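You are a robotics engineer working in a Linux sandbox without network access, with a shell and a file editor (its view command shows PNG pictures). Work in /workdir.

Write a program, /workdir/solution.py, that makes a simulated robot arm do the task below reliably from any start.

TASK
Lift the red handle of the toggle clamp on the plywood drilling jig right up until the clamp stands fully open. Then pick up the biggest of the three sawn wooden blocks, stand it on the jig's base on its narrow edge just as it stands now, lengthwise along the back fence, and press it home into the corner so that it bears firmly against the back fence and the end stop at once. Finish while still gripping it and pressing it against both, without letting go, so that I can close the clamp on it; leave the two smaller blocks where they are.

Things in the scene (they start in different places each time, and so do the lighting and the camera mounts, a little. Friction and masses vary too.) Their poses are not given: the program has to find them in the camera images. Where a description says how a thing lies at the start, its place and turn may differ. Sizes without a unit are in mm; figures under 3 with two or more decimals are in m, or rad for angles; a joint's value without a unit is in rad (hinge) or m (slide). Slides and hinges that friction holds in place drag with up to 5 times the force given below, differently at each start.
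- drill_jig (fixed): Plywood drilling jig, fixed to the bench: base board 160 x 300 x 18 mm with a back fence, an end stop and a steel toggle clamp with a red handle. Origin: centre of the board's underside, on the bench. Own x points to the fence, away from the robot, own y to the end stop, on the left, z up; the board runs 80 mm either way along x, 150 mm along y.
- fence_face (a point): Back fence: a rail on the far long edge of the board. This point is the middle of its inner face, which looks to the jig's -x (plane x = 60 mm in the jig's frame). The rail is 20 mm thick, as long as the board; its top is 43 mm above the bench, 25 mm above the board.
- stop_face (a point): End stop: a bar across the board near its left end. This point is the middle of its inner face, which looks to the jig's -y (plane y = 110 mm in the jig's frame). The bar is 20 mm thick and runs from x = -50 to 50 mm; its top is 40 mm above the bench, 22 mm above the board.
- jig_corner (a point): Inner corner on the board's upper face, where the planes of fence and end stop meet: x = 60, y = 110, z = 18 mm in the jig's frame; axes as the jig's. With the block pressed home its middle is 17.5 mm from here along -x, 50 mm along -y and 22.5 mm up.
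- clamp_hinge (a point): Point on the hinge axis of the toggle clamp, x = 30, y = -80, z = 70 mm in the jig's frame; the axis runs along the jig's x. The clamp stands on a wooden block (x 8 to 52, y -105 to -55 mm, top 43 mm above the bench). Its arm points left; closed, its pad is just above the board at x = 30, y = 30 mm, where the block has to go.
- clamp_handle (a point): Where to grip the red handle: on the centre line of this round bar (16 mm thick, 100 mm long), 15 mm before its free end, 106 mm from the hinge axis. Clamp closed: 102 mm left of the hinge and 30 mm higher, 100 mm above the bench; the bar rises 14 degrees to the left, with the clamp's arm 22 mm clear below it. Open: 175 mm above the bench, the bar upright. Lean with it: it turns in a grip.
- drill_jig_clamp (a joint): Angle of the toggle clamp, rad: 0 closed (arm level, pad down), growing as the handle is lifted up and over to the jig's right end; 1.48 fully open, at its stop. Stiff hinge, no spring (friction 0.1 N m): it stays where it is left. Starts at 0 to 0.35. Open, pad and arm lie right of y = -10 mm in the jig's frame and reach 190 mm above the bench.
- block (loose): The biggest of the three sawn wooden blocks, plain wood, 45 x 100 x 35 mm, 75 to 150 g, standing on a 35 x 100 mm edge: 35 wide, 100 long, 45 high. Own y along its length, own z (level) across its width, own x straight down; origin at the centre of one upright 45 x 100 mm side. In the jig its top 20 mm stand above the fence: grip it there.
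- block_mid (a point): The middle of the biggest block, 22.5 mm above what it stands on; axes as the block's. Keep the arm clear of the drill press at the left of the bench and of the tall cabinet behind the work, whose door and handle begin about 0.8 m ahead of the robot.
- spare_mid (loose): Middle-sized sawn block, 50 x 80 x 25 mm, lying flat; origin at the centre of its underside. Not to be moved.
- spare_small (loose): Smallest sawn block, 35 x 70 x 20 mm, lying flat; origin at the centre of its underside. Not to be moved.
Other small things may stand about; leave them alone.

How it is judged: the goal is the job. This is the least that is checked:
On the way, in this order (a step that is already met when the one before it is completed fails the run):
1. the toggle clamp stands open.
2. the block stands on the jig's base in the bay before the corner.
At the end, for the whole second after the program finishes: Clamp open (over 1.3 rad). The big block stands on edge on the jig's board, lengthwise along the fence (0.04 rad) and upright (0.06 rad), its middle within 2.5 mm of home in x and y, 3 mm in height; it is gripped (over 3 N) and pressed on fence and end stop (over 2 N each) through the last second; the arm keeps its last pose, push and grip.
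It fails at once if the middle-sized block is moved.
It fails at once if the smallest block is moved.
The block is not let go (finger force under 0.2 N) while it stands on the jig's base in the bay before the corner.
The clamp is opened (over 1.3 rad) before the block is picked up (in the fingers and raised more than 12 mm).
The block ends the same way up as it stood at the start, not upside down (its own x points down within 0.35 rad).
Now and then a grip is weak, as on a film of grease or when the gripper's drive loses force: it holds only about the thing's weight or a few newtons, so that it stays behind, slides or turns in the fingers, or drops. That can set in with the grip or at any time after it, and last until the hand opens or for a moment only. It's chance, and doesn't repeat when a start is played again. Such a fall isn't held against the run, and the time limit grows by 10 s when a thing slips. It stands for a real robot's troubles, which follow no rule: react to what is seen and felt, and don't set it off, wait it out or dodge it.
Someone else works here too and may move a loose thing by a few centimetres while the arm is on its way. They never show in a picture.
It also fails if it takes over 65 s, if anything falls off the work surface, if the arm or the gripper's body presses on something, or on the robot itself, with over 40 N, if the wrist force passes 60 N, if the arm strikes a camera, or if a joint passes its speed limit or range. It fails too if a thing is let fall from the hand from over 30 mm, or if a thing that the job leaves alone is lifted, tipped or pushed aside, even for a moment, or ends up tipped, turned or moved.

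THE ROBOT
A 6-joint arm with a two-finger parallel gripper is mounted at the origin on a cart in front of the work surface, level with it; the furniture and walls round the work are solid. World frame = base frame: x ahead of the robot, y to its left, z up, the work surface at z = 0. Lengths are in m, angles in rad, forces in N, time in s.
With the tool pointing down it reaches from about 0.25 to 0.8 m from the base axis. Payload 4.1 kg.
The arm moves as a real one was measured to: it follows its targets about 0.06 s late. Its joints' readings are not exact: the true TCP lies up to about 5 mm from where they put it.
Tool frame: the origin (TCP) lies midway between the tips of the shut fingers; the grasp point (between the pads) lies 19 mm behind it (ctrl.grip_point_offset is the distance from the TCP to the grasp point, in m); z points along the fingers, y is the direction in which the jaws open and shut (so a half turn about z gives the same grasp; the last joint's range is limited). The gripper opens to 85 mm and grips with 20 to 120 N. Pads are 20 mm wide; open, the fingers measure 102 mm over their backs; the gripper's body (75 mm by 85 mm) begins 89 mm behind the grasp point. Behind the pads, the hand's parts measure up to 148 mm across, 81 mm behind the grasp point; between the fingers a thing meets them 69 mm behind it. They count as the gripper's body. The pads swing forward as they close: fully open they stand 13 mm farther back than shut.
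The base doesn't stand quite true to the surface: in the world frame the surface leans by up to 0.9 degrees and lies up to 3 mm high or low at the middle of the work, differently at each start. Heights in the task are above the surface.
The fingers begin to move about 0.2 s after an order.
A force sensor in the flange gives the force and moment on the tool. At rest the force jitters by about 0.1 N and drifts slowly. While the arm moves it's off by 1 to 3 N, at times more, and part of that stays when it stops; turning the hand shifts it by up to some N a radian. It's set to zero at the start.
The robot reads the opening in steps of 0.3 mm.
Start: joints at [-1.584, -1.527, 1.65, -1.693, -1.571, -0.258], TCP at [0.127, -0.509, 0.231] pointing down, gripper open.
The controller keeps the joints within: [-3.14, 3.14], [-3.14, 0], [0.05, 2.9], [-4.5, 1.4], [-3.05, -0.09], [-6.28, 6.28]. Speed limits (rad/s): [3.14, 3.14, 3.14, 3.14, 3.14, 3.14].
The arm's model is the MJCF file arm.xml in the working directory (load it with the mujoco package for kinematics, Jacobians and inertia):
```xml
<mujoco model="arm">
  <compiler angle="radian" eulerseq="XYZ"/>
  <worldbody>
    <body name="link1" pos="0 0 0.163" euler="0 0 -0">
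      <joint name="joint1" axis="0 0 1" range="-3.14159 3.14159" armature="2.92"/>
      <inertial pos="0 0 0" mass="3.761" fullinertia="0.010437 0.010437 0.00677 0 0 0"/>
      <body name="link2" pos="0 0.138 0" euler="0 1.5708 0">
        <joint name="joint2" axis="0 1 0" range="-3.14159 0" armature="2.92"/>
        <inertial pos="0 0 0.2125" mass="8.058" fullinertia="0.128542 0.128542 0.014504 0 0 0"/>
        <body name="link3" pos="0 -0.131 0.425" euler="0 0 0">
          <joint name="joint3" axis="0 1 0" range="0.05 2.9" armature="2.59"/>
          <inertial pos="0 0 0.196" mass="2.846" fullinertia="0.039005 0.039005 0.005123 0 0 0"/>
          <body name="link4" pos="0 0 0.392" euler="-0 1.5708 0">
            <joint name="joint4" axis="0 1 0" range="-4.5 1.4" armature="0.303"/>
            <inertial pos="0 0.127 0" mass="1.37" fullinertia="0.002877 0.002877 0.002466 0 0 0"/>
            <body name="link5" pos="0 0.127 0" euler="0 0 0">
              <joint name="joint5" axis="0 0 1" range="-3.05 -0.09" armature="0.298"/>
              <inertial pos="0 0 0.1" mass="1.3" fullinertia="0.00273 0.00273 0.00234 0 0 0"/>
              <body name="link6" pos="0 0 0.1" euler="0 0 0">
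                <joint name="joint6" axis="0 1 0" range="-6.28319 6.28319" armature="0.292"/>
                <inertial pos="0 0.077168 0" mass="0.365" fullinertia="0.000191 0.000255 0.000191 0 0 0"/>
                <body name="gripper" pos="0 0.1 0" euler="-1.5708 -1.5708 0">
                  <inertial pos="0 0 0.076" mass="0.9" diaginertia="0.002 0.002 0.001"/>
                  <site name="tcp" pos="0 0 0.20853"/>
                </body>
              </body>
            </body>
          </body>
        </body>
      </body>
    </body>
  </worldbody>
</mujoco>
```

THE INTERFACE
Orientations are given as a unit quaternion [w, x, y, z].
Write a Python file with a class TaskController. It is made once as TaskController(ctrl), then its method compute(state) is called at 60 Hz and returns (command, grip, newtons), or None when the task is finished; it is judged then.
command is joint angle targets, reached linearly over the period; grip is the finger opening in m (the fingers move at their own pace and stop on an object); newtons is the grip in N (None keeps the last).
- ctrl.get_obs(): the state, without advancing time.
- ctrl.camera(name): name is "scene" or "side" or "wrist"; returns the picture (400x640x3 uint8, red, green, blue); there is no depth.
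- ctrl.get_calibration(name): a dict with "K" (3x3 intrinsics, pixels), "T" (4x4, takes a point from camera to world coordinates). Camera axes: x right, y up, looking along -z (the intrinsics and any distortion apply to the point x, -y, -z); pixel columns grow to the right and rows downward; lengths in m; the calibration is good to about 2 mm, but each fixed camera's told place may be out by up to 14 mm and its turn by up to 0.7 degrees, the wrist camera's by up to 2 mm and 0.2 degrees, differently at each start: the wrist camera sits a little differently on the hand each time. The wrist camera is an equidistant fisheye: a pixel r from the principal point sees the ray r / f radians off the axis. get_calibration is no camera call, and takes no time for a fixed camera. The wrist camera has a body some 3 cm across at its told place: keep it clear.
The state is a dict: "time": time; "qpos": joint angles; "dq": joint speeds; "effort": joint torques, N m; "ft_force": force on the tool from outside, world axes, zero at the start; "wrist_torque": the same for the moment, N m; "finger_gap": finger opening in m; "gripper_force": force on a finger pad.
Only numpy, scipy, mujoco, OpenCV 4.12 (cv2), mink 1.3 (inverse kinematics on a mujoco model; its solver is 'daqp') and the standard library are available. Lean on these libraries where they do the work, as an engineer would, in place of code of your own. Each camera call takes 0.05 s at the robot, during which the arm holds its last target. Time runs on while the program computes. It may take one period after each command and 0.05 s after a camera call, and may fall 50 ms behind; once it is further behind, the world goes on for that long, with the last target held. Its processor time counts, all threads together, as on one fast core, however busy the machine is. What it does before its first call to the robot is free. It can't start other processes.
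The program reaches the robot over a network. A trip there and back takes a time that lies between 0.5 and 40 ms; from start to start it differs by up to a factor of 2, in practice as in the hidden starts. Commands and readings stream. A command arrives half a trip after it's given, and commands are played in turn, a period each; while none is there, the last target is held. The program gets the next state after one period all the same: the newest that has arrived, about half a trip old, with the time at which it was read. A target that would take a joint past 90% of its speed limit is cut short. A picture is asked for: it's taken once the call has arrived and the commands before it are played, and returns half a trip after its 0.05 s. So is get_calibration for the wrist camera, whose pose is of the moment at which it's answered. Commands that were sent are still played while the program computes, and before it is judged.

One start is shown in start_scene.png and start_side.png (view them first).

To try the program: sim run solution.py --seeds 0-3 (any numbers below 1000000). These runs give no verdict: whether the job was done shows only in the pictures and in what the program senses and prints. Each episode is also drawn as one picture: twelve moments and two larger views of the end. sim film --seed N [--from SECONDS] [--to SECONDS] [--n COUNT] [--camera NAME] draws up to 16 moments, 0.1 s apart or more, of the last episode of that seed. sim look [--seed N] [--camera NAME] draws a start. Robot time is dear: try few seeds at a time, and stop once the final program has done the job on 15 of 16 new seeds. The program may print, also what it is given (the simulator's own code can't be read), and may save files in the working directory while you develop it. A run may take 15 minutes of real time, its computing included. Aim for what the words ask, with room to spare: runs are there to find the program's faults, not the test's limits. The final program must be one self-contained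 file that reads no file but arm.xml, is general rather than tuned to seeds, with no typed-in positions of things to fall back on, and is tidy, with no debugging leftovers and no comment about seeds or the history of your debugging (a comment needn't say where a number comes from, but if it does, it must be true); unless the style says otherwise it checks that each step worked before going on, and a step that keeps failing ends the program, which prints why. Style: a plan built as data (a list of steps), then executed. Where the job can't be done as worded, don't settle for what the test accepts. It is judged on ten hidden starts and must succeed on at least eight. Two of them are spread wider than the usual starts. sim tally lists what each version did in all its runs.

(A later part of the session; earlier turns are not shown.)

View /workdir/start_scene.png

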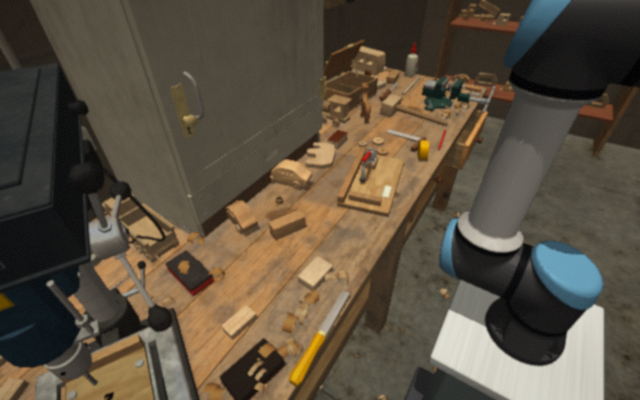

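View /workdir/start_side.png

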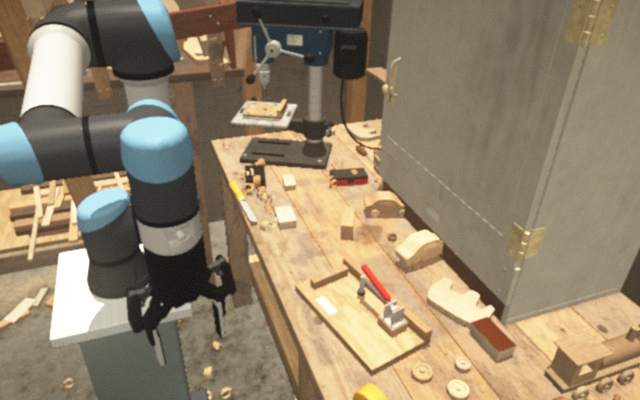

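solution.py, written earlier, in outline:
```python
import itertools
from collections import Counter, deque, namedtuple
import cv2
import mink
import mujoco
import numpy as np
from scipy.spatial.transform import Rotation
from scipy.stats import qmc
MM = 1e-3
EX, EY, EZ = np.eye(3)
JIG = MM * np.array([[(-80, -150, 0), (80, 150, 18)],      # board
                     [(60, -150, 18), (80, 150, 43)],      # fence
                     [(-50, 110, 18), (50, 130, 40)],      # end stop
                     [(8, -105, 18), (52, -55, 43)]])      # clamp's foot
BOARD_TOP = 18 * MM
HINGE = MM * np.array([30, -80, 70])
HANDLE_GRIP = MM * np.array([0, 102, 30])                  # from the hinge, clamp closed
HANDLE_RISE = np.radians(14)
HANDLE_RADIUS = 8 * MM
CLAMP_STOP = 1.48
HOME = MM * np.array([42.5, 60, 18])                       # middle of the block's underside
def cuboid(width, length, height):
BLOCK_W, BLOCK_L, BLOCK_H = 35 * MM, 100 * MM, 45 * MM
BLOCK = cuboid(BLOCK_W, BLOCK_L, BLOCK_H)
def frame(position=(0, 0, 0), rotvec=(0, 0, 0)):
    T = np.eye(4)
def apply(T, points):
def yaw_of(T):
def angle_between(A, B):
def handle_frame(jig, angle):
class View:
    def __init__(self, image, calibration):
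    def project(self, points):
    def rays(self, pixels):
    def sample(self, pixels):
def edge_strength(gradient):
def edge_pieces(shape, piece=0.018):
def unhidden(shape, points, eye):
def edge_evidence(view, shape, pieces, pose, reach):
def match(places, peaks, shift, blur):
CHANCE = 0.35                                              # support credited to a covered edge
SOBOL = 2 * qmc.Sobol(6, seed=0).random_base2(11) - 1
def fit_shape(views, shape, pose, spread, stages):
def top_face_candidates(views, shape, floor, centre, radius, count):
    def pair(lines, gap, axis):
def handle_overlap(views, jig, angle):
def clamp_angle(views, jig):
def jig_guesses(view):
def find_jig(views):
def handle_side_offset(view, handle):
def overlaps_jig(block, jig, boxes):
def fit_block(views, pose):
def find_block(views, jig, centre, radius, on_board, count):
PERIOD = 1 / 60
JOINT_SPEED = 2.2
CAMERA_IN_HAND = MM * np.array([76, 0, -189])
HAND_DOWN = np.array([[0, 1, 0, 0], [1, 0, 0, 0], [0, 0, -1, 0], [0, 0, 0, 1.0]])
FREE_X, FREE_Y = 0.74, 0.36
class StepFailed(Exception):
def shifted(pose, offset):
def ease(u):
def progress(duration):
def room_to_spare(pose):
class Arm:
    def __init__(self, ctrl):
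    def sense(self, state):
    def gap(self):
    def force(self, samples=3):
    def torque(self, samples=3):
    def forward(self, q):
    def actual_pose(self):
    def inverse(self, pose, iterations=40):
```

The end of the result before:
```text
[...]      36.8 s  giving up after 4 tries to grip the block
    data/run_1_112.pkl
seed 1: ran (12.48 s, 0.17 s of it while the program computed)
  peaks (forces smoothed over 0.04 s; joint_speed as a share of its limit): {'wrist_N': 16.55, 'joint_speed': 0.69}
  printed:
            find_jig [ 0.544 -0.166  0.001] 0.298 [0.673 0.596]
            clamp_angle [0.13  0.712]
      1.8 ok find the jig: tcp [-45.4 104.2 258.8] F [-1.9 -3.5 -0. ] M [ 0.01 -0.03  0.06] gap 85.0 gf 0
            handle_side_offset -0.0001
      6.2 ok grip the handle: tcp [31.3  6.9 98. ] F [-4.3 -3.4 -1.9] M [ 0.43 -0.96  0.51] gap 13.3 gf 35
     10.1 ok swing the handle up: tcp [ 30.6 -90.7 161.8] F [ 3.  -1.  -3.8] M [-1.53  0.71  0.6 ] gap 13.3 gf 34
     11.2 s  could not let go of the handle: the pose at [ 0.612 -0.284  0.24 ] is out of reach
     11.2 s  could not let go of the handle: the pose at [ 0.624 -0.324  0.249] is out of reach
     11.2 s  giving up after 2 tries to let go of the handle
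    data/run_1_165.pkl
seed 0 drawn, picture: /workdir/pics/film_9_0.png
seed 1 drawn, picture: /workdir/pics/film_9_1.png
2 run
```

View /workdir/pics/film_9_0.png

```bash
cd /workdir; cat > pl.py <<'E'
import sys,pickle,numpy as np,cv2
from solution import *
np.set_printoptions(precision=2,suppress=True,linewidth=170)
L=pickle.load(open(sys.argv[1],'rb'))
m=mujoco.MjModel.from_xml_path('arm.xml');D=mujoco.MjData(m)
J=levelled(L['jig']);Ji=np.linalg.inv(J)
if sys.argv[2]=='v':
    idx=[int(i) for i in sys.argv[3:]] or range(len(L['views']))
    ims=[]
    for i in idx:
        n,im,c,p,g=L['views'][i]; im=im[...,::-1].copy(); cv2.putText(im,f'{i} {n}',(5,390),0,.6,(255,255,255)); ims.append(im)
    while len(ims)%3: ims.append(0*ims[0])
    cv2.imwrite('m1.png',np.vstack([np.hstack(ims[i:i+3]) for i in range(0,len(ims),3)]))
else:
    t0,t1,k=float(sys.argv[2]),float(sys.argv[3]),int(sys.argv[4])
    for st,pose,op,fz,tz,n in [s for s in L['states'] if t0<=s[0]['time']<=t1][::k]:
        D.qpos[:]=st['qpos'];mujoco.mj_kinematics(m,D)
        print(f"{st['time']:.2f} {n[:14]} c",apply(Ji,pose[:3,3])*1e3,'a',apply(Ji,D.site_xpos[0])*1e3,'F',np.round(-(st['ft_force']-fz)@J[:3,:3],1),'M',(st['wrist_torque']-tz)@J[:3,:3],f"{op*1e3:.1f} {st['finger_gap']*1e3:.1f} {st['gripper_force']:.0f}")
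E
python pl.py data/run_1_112.pkl v 2 3 4 8 9 10; python pl.py data/run_1_112.pkl 4.2 10 8;python pl.py data/run_1_112.pkl 20.4 22.7 5
```

View /workdir/m1.png

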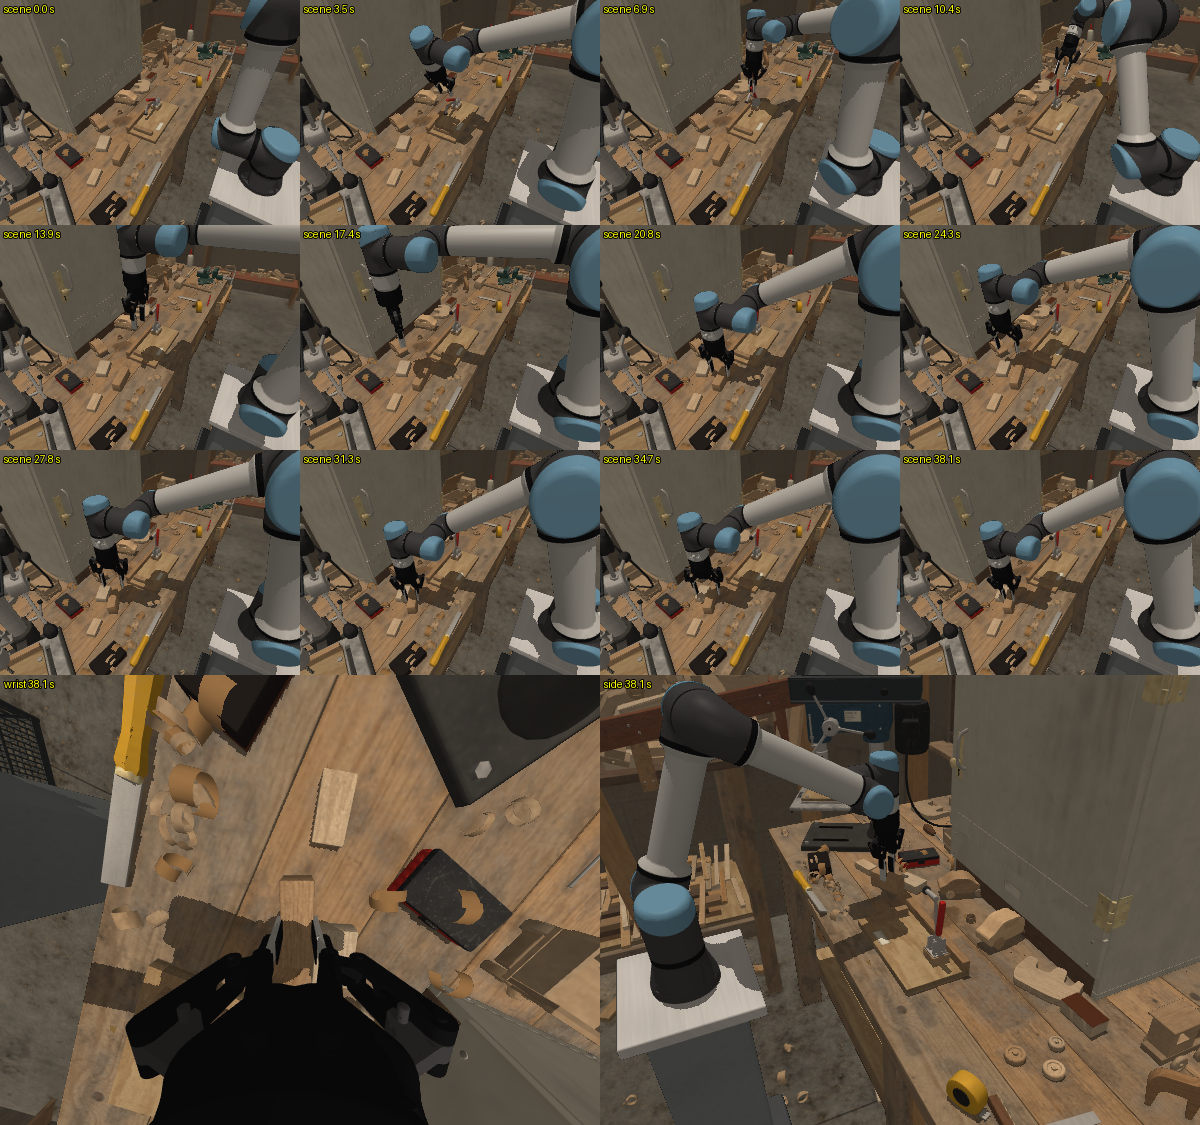

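```text
4.21 grip the handl c [ 28.61  10.71 131.99] a [ 27.9   16.94 144.77] F [ 2.2  8.3 -2.6] M [0.48 0.13 0.04] 50.0 50.1 0
4.34 grip the handl c [ 29.63   3.53 117.47] a [ 28.93   8.54 127.58] F [ 3.9  9.  -0.7] M [0.47 0.16 0.03] 50.0 50.1 0
4.47 grip the handl c [ 30.03   0.77 111.9 ] a [ 29.61   2.38 114.96] F [ 2.6  8.  -1. ] M [0.47 0.13 0.03] 50.0 50.1 0
4.61 grip the handl c [ 30.04   0.69 111.74] a [ 29.87   0.66 111.55] F [ 3.4  8.4 -2. ] M [0.47 0.15 0.03] 26.0 50.1 0
4.74 grip the handl c [ 30.04   0.69 111.74] a [ 30.03   0.68 111.69] F [ 3.5  8.4 -2.2] M [0.47 0.14 0.03] 26.0 50.1 0
4.88 grip the handl c [ 30.04   0.69 111.74] a [ 30.04   0.7  111.74] F [-0.   0.1  0.1] M [-0.    0.    0.01] 24.5 35.5 0
5.01 grip the handl c [ 30.04   0.69 111.74] a [ 30.04   0.68 111.74] F [-0.1  0.   0. ] M [-0.  0.  0.] 20.5 26.0 0
5.14 grip the handl c [ 30.04   0.69 111.74] a [ 30.06   0.68 111.75] F [ 0.  -0.1  0.1] M [-0.   -0.01 -0.  ] 16.5 23.8 0
5.28 grip the handl c [ 30.04   0.69 111.74] a [ 30.04   0.69 111.75] F [ 0.1  0.  -0. ] M [-0.   -0.01 -0.  ] 12.5 20.0 0
5.41 grip the handl c [ 30.04   0.69 111.74] a [ 30.07   0.69 111.76] F [-3.  -0.4  0.4] M [ 0.03 -0.82  0.38] 8.5 15.8 2
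5.54 grip the handl c [ 30.11   0.69 111.74] a [ 30.3    0.76 111.89] F [-2.6 -0.4 -0.3] M [ 0.13 -0.49  0.11] 4.5 14.3 20
5.67 grip the handl c [ 30.13   0.69 111.74] a [ 30.33   0.8  111.9 ] F [-1.6 -1.7 -2.4] M [ 0.21 -0.14 -0.1 ] 0.0 13.3 35
5.81 grip the handl c [ 30.13   0.69 111.74] a [ 30.33   0.8  111.9 ] F [-1.6 -2.  -1.8] M [ 0.22 -0.19 -0.08] 0.0 13.3 35
5.94 grip the handl c [ 30.13   0.69 111.74] a [ 30.35   0.8  111.95] F [-1.5 -1.6 -1.7] M [ 0.23 -0.18 -0.08] 0.0 13.3 35
6.08 swing the hand c [ 30.09  -0.36 113.74] a [ 30.26   0.82 111.99] F [-3.6 -1.9  2.9] M [ 0.71 -0.73  0.19] 0.0 13.3 35
6.21 swing the hand c [ 29.97  -3.55 119.17] a [ 30.17  -0.51 114.53] F [-5.  -0.8  4.1] M [ 0.4  -1.12  0.35] 0.0 13.3 35
6.34 swing the hand c [ 29.81  -9.02 126.86] a [ 30.11  -4.42 120.82] F [-5.7 -0.5  4.8] M [ 0.07 -1.31  0.28] 0.0 13.3 35
6.47 swing the hand c [ 29.68 -15.42 134.11] a [ 30.02 -10.44 128.68] F [-5.4 -0.8  5.2] M [-0.16 -1.35  0.13] 0.0 13.3 35
6.61 swing the hand c [ 29.55 -22.56 140.61] a [ 29.9  -17.16 135.78] F [-6.1  0.   6.9] M [-0.54 -1.48  0.02] 0.0 13.3 35
6.74 swing the hand c [ 29.53 -30.36 146.31] a [ 29.79 -24.51 141.99] F [-5.8 -0.1  6.5] M [-0.88 -1.36 -0.15] 0.0 13.3 35
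6.88 swing the hand c [ 29.47 -38.75 151.09] a [ 29.67 -32.51 147.47] F [-5.6 -0.5  6.1] M [-1.14 -1.07 -0.27] 0.0 13.3 35
7.01 swing the hand c [ 29.38 -47.58 155.01] a [ 29.53 -40.99 152.05] F [-4.  -0.5  6.5] M [-1.36 -0.72 -0.31] 0.0 13.3 35
7.14 swing the hand c [ 29.32 -56.78 157.96] a [ 29.4  -49.97 155.72] F [-2.8 -2.1  4.8] M [-1.51 -0.37 -0.29] 0.0 13.3 35
7.28 swing the hand c [ 29.28 -65.36 159.77] a [ 29.27 -59.24 158.45] F [-1.7 -1.1  6. ] M [-1.62 -0.01 -0.16] 0.0 13.3 35
7.41 swing the hand c [ 29.27 -71.25 160.54] a [ 29.17 -67.3  159.93] F [ 0.4 -2.2  2.7] M [-1.36  0.41  0.07] 0.0 13.3 35
7.54 swing the hand c [ 29.26 -75.17 160.85] a [ 29.09 -72.6  160.55] F [ 0.3 -2.8  3.3] M [-1.51  0.57  0.21] 0.0 13.3 35
7.67 swing the hand c [ 29.26 -77.78 160.95] a [ 29.04 -76.06 160.77] F [ 1.7 -2.   3.7] M [-1.67  0.68  0.31] 0.0 13.3 35
7.81 swing the hand c [ 29.26 -79.52 160.98] a [ 29.01 -78.38 160.93] F [ 1.3 -1.9  3.4] M [-1.64  0.78  0.41] 0.0 13.3 35
7.94 swing the hand c [ 29.26 -80.76 160.98] a [ 28.99 -79.93 160.97] F [ 2.  -1.9  3.1] M [-1.74  0.83  0.48] 0.0 13.3 35
8.07 swing the hand c [ 29.26 -81.97 160.97] a [ 28.95 -81.13 160.97] F [ 1.7 -2.4  3.6] M [-1.82  0.85  0.52] 0.0 13.3 35
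8.21 swing the hand c [ 29.26 -83.18 160.94] a [ 28.95 -82.32 160.95] F [ 2.9 -1.9  3. ] M [-1.85  0.89  0.57] 0.0 13.3 35
8.34 swing the hand c [ 29.26 -84.38 160.89] a [ 28.92 -83.54 160.88] F [ 3.2 -1.3  2.3] M [-1.85  0.94  0.63] 0.0 13.3 35
8.47 swing the hand c [ 29.26 -85.59 160.82] a [ 28.92 -84.75 160.86] F [ 3.1 -1.3  3. ] M [-1.88  0.96  0.67] 0.0 13.3 35
8.61 swing the hand c [ 29.26 -86.8  160.74] a [ 28.9  -85.97 160.8 ] F [ 3.2 -1.   3.8] M [-1.89  1.    0.73] 0.0 13.3 35
8.74 swing the hand c [ 29.26 -88.   160.65] a [ 28.87 -87.16 160.71] F [ 3.1 -1.5  3.2] M [-1.89  1.05  0.79] 0.0 13.3 35
8.88 swing the hand c [ 29.27 -89.21 160.53] a [ 28.86 -88.38 160.62] F [ 3.7 -1.5  3.8] M [-1.89  1.08  0.84] 0.0 13.3 35
9.01 swing the hand c [ 29.27 -90.41 160.41] a [ 28.84 -89.59 160.49] F [ 4.1 -1.2  2.8] M [-1.92  1.12  0.92] 0.0 13.3 35
9.14 swing the hand c [ 29.27 -91.61 160.26] a [ 28.82 -90.8  160.36] F [ 4.1 -1.5  2.8] M [-1.93  1.15  0.97] 0.0 13.3 35
9.28 swing the hand c [ 29.27 -92.49 160.14] a [ 28.8  -91.23 160.38] F [  4.7 -12.3   1. ] M [0.46 1.18 1.15] 0.0 13.3 34
9.41 swing the hand c [ 29.27 -91.86 160.23] a [ 28.83 -91.18 160.38] F [  5.  -13.1  -0.4] M [0.98 1.24 1.25] 0.0 13.3 34
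9.54 swing the hand c [ 29.27 -91.43 160.28] a [ 28.82 -91.06 160.34] F [ 4.  -5.4  3.6] M [-1.03  1.14  1.08] 0.0 13.3 35
9.68 let go of the  c [ 29.27 -91.43 160.28] a [ 28.84 -91.07 160.35] F [ 4.1 -4.2  3.4] M [-1.15  1.09  1.02] 50.0 13.3 35
9.81 let go of the  c [ 29.27 -91.43 160.28] a [ 28.84 -90.99 160.3 ] F [ 3.3 -4.4  6.8] M [-1.62  0.61  0.75] 50.0 15.8 2
9.94 let go of the  c [ 29.27 -91.43 160.28] a [ 29.29 -91.42 160.3 ] F [-0.5 -1.4  4.8] M [-1.86 -0.08  0.12] 50.0 35.5 0
20.47 grip the block c [ 19.49 279.34  62.09] a [ 19.49 279.35  62.08] F [-0.8  1.3  2.4] M [-0.78 -0.08  0.06] 60.0 85.0 0
20.55 grip the block c [ 19.49 279.34  61.11] a [ 19.49 279.34  62.08] F [-0.8  1.2  2.4] M [-0.78 -0.08  0.06] 60.0 85.0 0
20.63 grip the block c [ 19.49 279.34  58.02] a [ 19.58 279.34  61.38] F [-1.2  1.3  2.4] M [-0.76 -0.08  0.05] 60.0 85.0 0
20.72 grip the block c [ 19.49 279.34  52.83] a [ 19.63 279.35  58.74] F [-1.1  0.7  2.3] M [-0.74 -0.09  0.06] 60.0 80.2 0
20.80 grip the block c [ 19.49 279.34  46.46] a [ 19.59 279.35  53.86] F [-0.7  0.9  1.6] M [-0.75 -0.07  0.06] 60.0 67.8 0
20.88 grip the block c [ 19.49 279.34  40.23] a [ 19.54 279.35  47.58] F [-0.9  0.8  2.1] M [-0.76 -0.06  0.06] 60.0 60.2 0
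20.97 grip the block c [ 19.49 279.34  35.41] a [ 19.46 279.35  41.25] F [-1.5  1.1  2.5] M [-0.75 -0.08  0.06] 60.0 59.9 0
21.05 grip the block c [ 19.49 279.34  32.77] a [ 19.41 279.33  36.13] F [-0.5  0.7  2.2] M [-0.76 -0.07  0.06] 60.0 59.9 0
21.13 grip the block c [ 19.49 279.34  32.12] a [ 19.37 279.33  33.04] F [-1.1  0.2  2.3] M [-0.76 -0.07  0.06] 60.0 59.9 0
21.22 grip the block c [ 19.49 279.34  32.11] a [ 19.39 279.32  32.06] F [-1.4  0.6  1.4] M [-0.75 -0.07  0.06] 45.0 59.9 0
21.30 grip the block c [ 19.49 279.34  32.11] a [ 19.45 279.32  32.04] F [-0.9 -0.   1.6] M [-0.75 -0.07  0.05] 45.0 59.9 0
21.38 grip the block c [ 19.49 279.34  32.11] a [ 19.49 279.33  32.09] F [-0.8  0.2  1.6] M [-0.74 -0.07  0.05] 45.0 59.9 0
21.47 grip the block c [ 19.49 279.34  32.11] a [ 19.49 279.33  32.11] F [0.2 0.  0.2] M [ 0.   -0.   -0.01] 44.5 50.4 0
21.55 grip the block c [ 19.49 279.34  32.11] a [ 19.49 279.33  32.1 ] F [ 0.3 -0.3 -0.1] M [ 0. -0.  0.] 42.0 45.0 0
21.63 grip the block c [ 19.49 279.34  32.11] a [ 19.5  279.33  32.12] F [-0.1  0.1  0.1] M [ 0.  0. -0.] 39.5 45.0 0
21.72 grip the block c [ 19.49 279.34  32.11] a [ 19.48 279.34  32.11] F [-0.4 -0.1 -0.1] M [-0. -0. -0.] 37.0 44.4 0
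21.80 grip the block c [ 19.49 279.34  32.11] a [ 19.48 279.34  32.11] F [-0.2  0.  -0.1] M [0. 0. 0.] 34.5 41.8 0
21.88 grip the block c [ 19.49 279.34  32.11] a [ 19.48 279.34  32.11] F [-0.  -0.  -0.5] M [ 0.01 -0.   -0.01] 32.0 39.3 0
21.97 grip the block c [ 19.49 279.34  32.11] a [ 19.49 279.34  32.11] F [-0.2  0.  -0.2] M [-0. -0.  0.] 29.5 36.8 0
22.05 grip the block c [ 19.49 279.34  32.11] a [ 19.55 279.34  32.17] F [ 1.5  0.1 -6. ] M [-0.03  0.43 -0.  ] 27.0 34.6 8
22.13 grip the block c [ 19.49 279.34  32.11] a [ 19.66 279.35  32.35] F [ 0.3  0.1 -3.3] M [0.  0.1 0. ] 24.5 33.6 20
22.22 grip the block c [ 19.49 279.34  32.11] a [ 19.68 279.35  32.35] F [ 0.2  0.1 -3.2] M [-0.01  0.09  0.  ] 22.0 33.6 20
22.30 grip the block c [ 19.49 279.34  32.11] a [ 20.12 279.38  32.9 ] F [ 1.  -0.4 -7.5] M [0.04 0.48 0.  ] 0.0 30.1 72
22.38 grip the block c [ 19.49 279.34  32.11] a [ 20.08 279.37  32.88] F [ 0.6  0.1 -9.4] M [-0.02  0.34  0.  ] 0.0 30.1 72
22.47 grip the block c [ 19.49 279.34  32.11] a [ 20.09 279.37  32.9 ] F [ 0.7 -0.1 -9.2] M [-0.01  0.35  0.  ] 0.0 30.1 72
22.55 grip the block c [ 19.49 279.34  32.11] a [ 20.08 279.37  32.88] F [ 0.7 -0.1 -9.1] M [-0.01  0.33 -0.  ] 0.0 30.1 72
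22.63 grip the block c [ 19.49 279.34  35.07] a [ 20.08 279.36  32.89] F [ 0.5 -0.1 -9.1] M [-0.02  0.32 -0.01] 85.0 30.1 72
```

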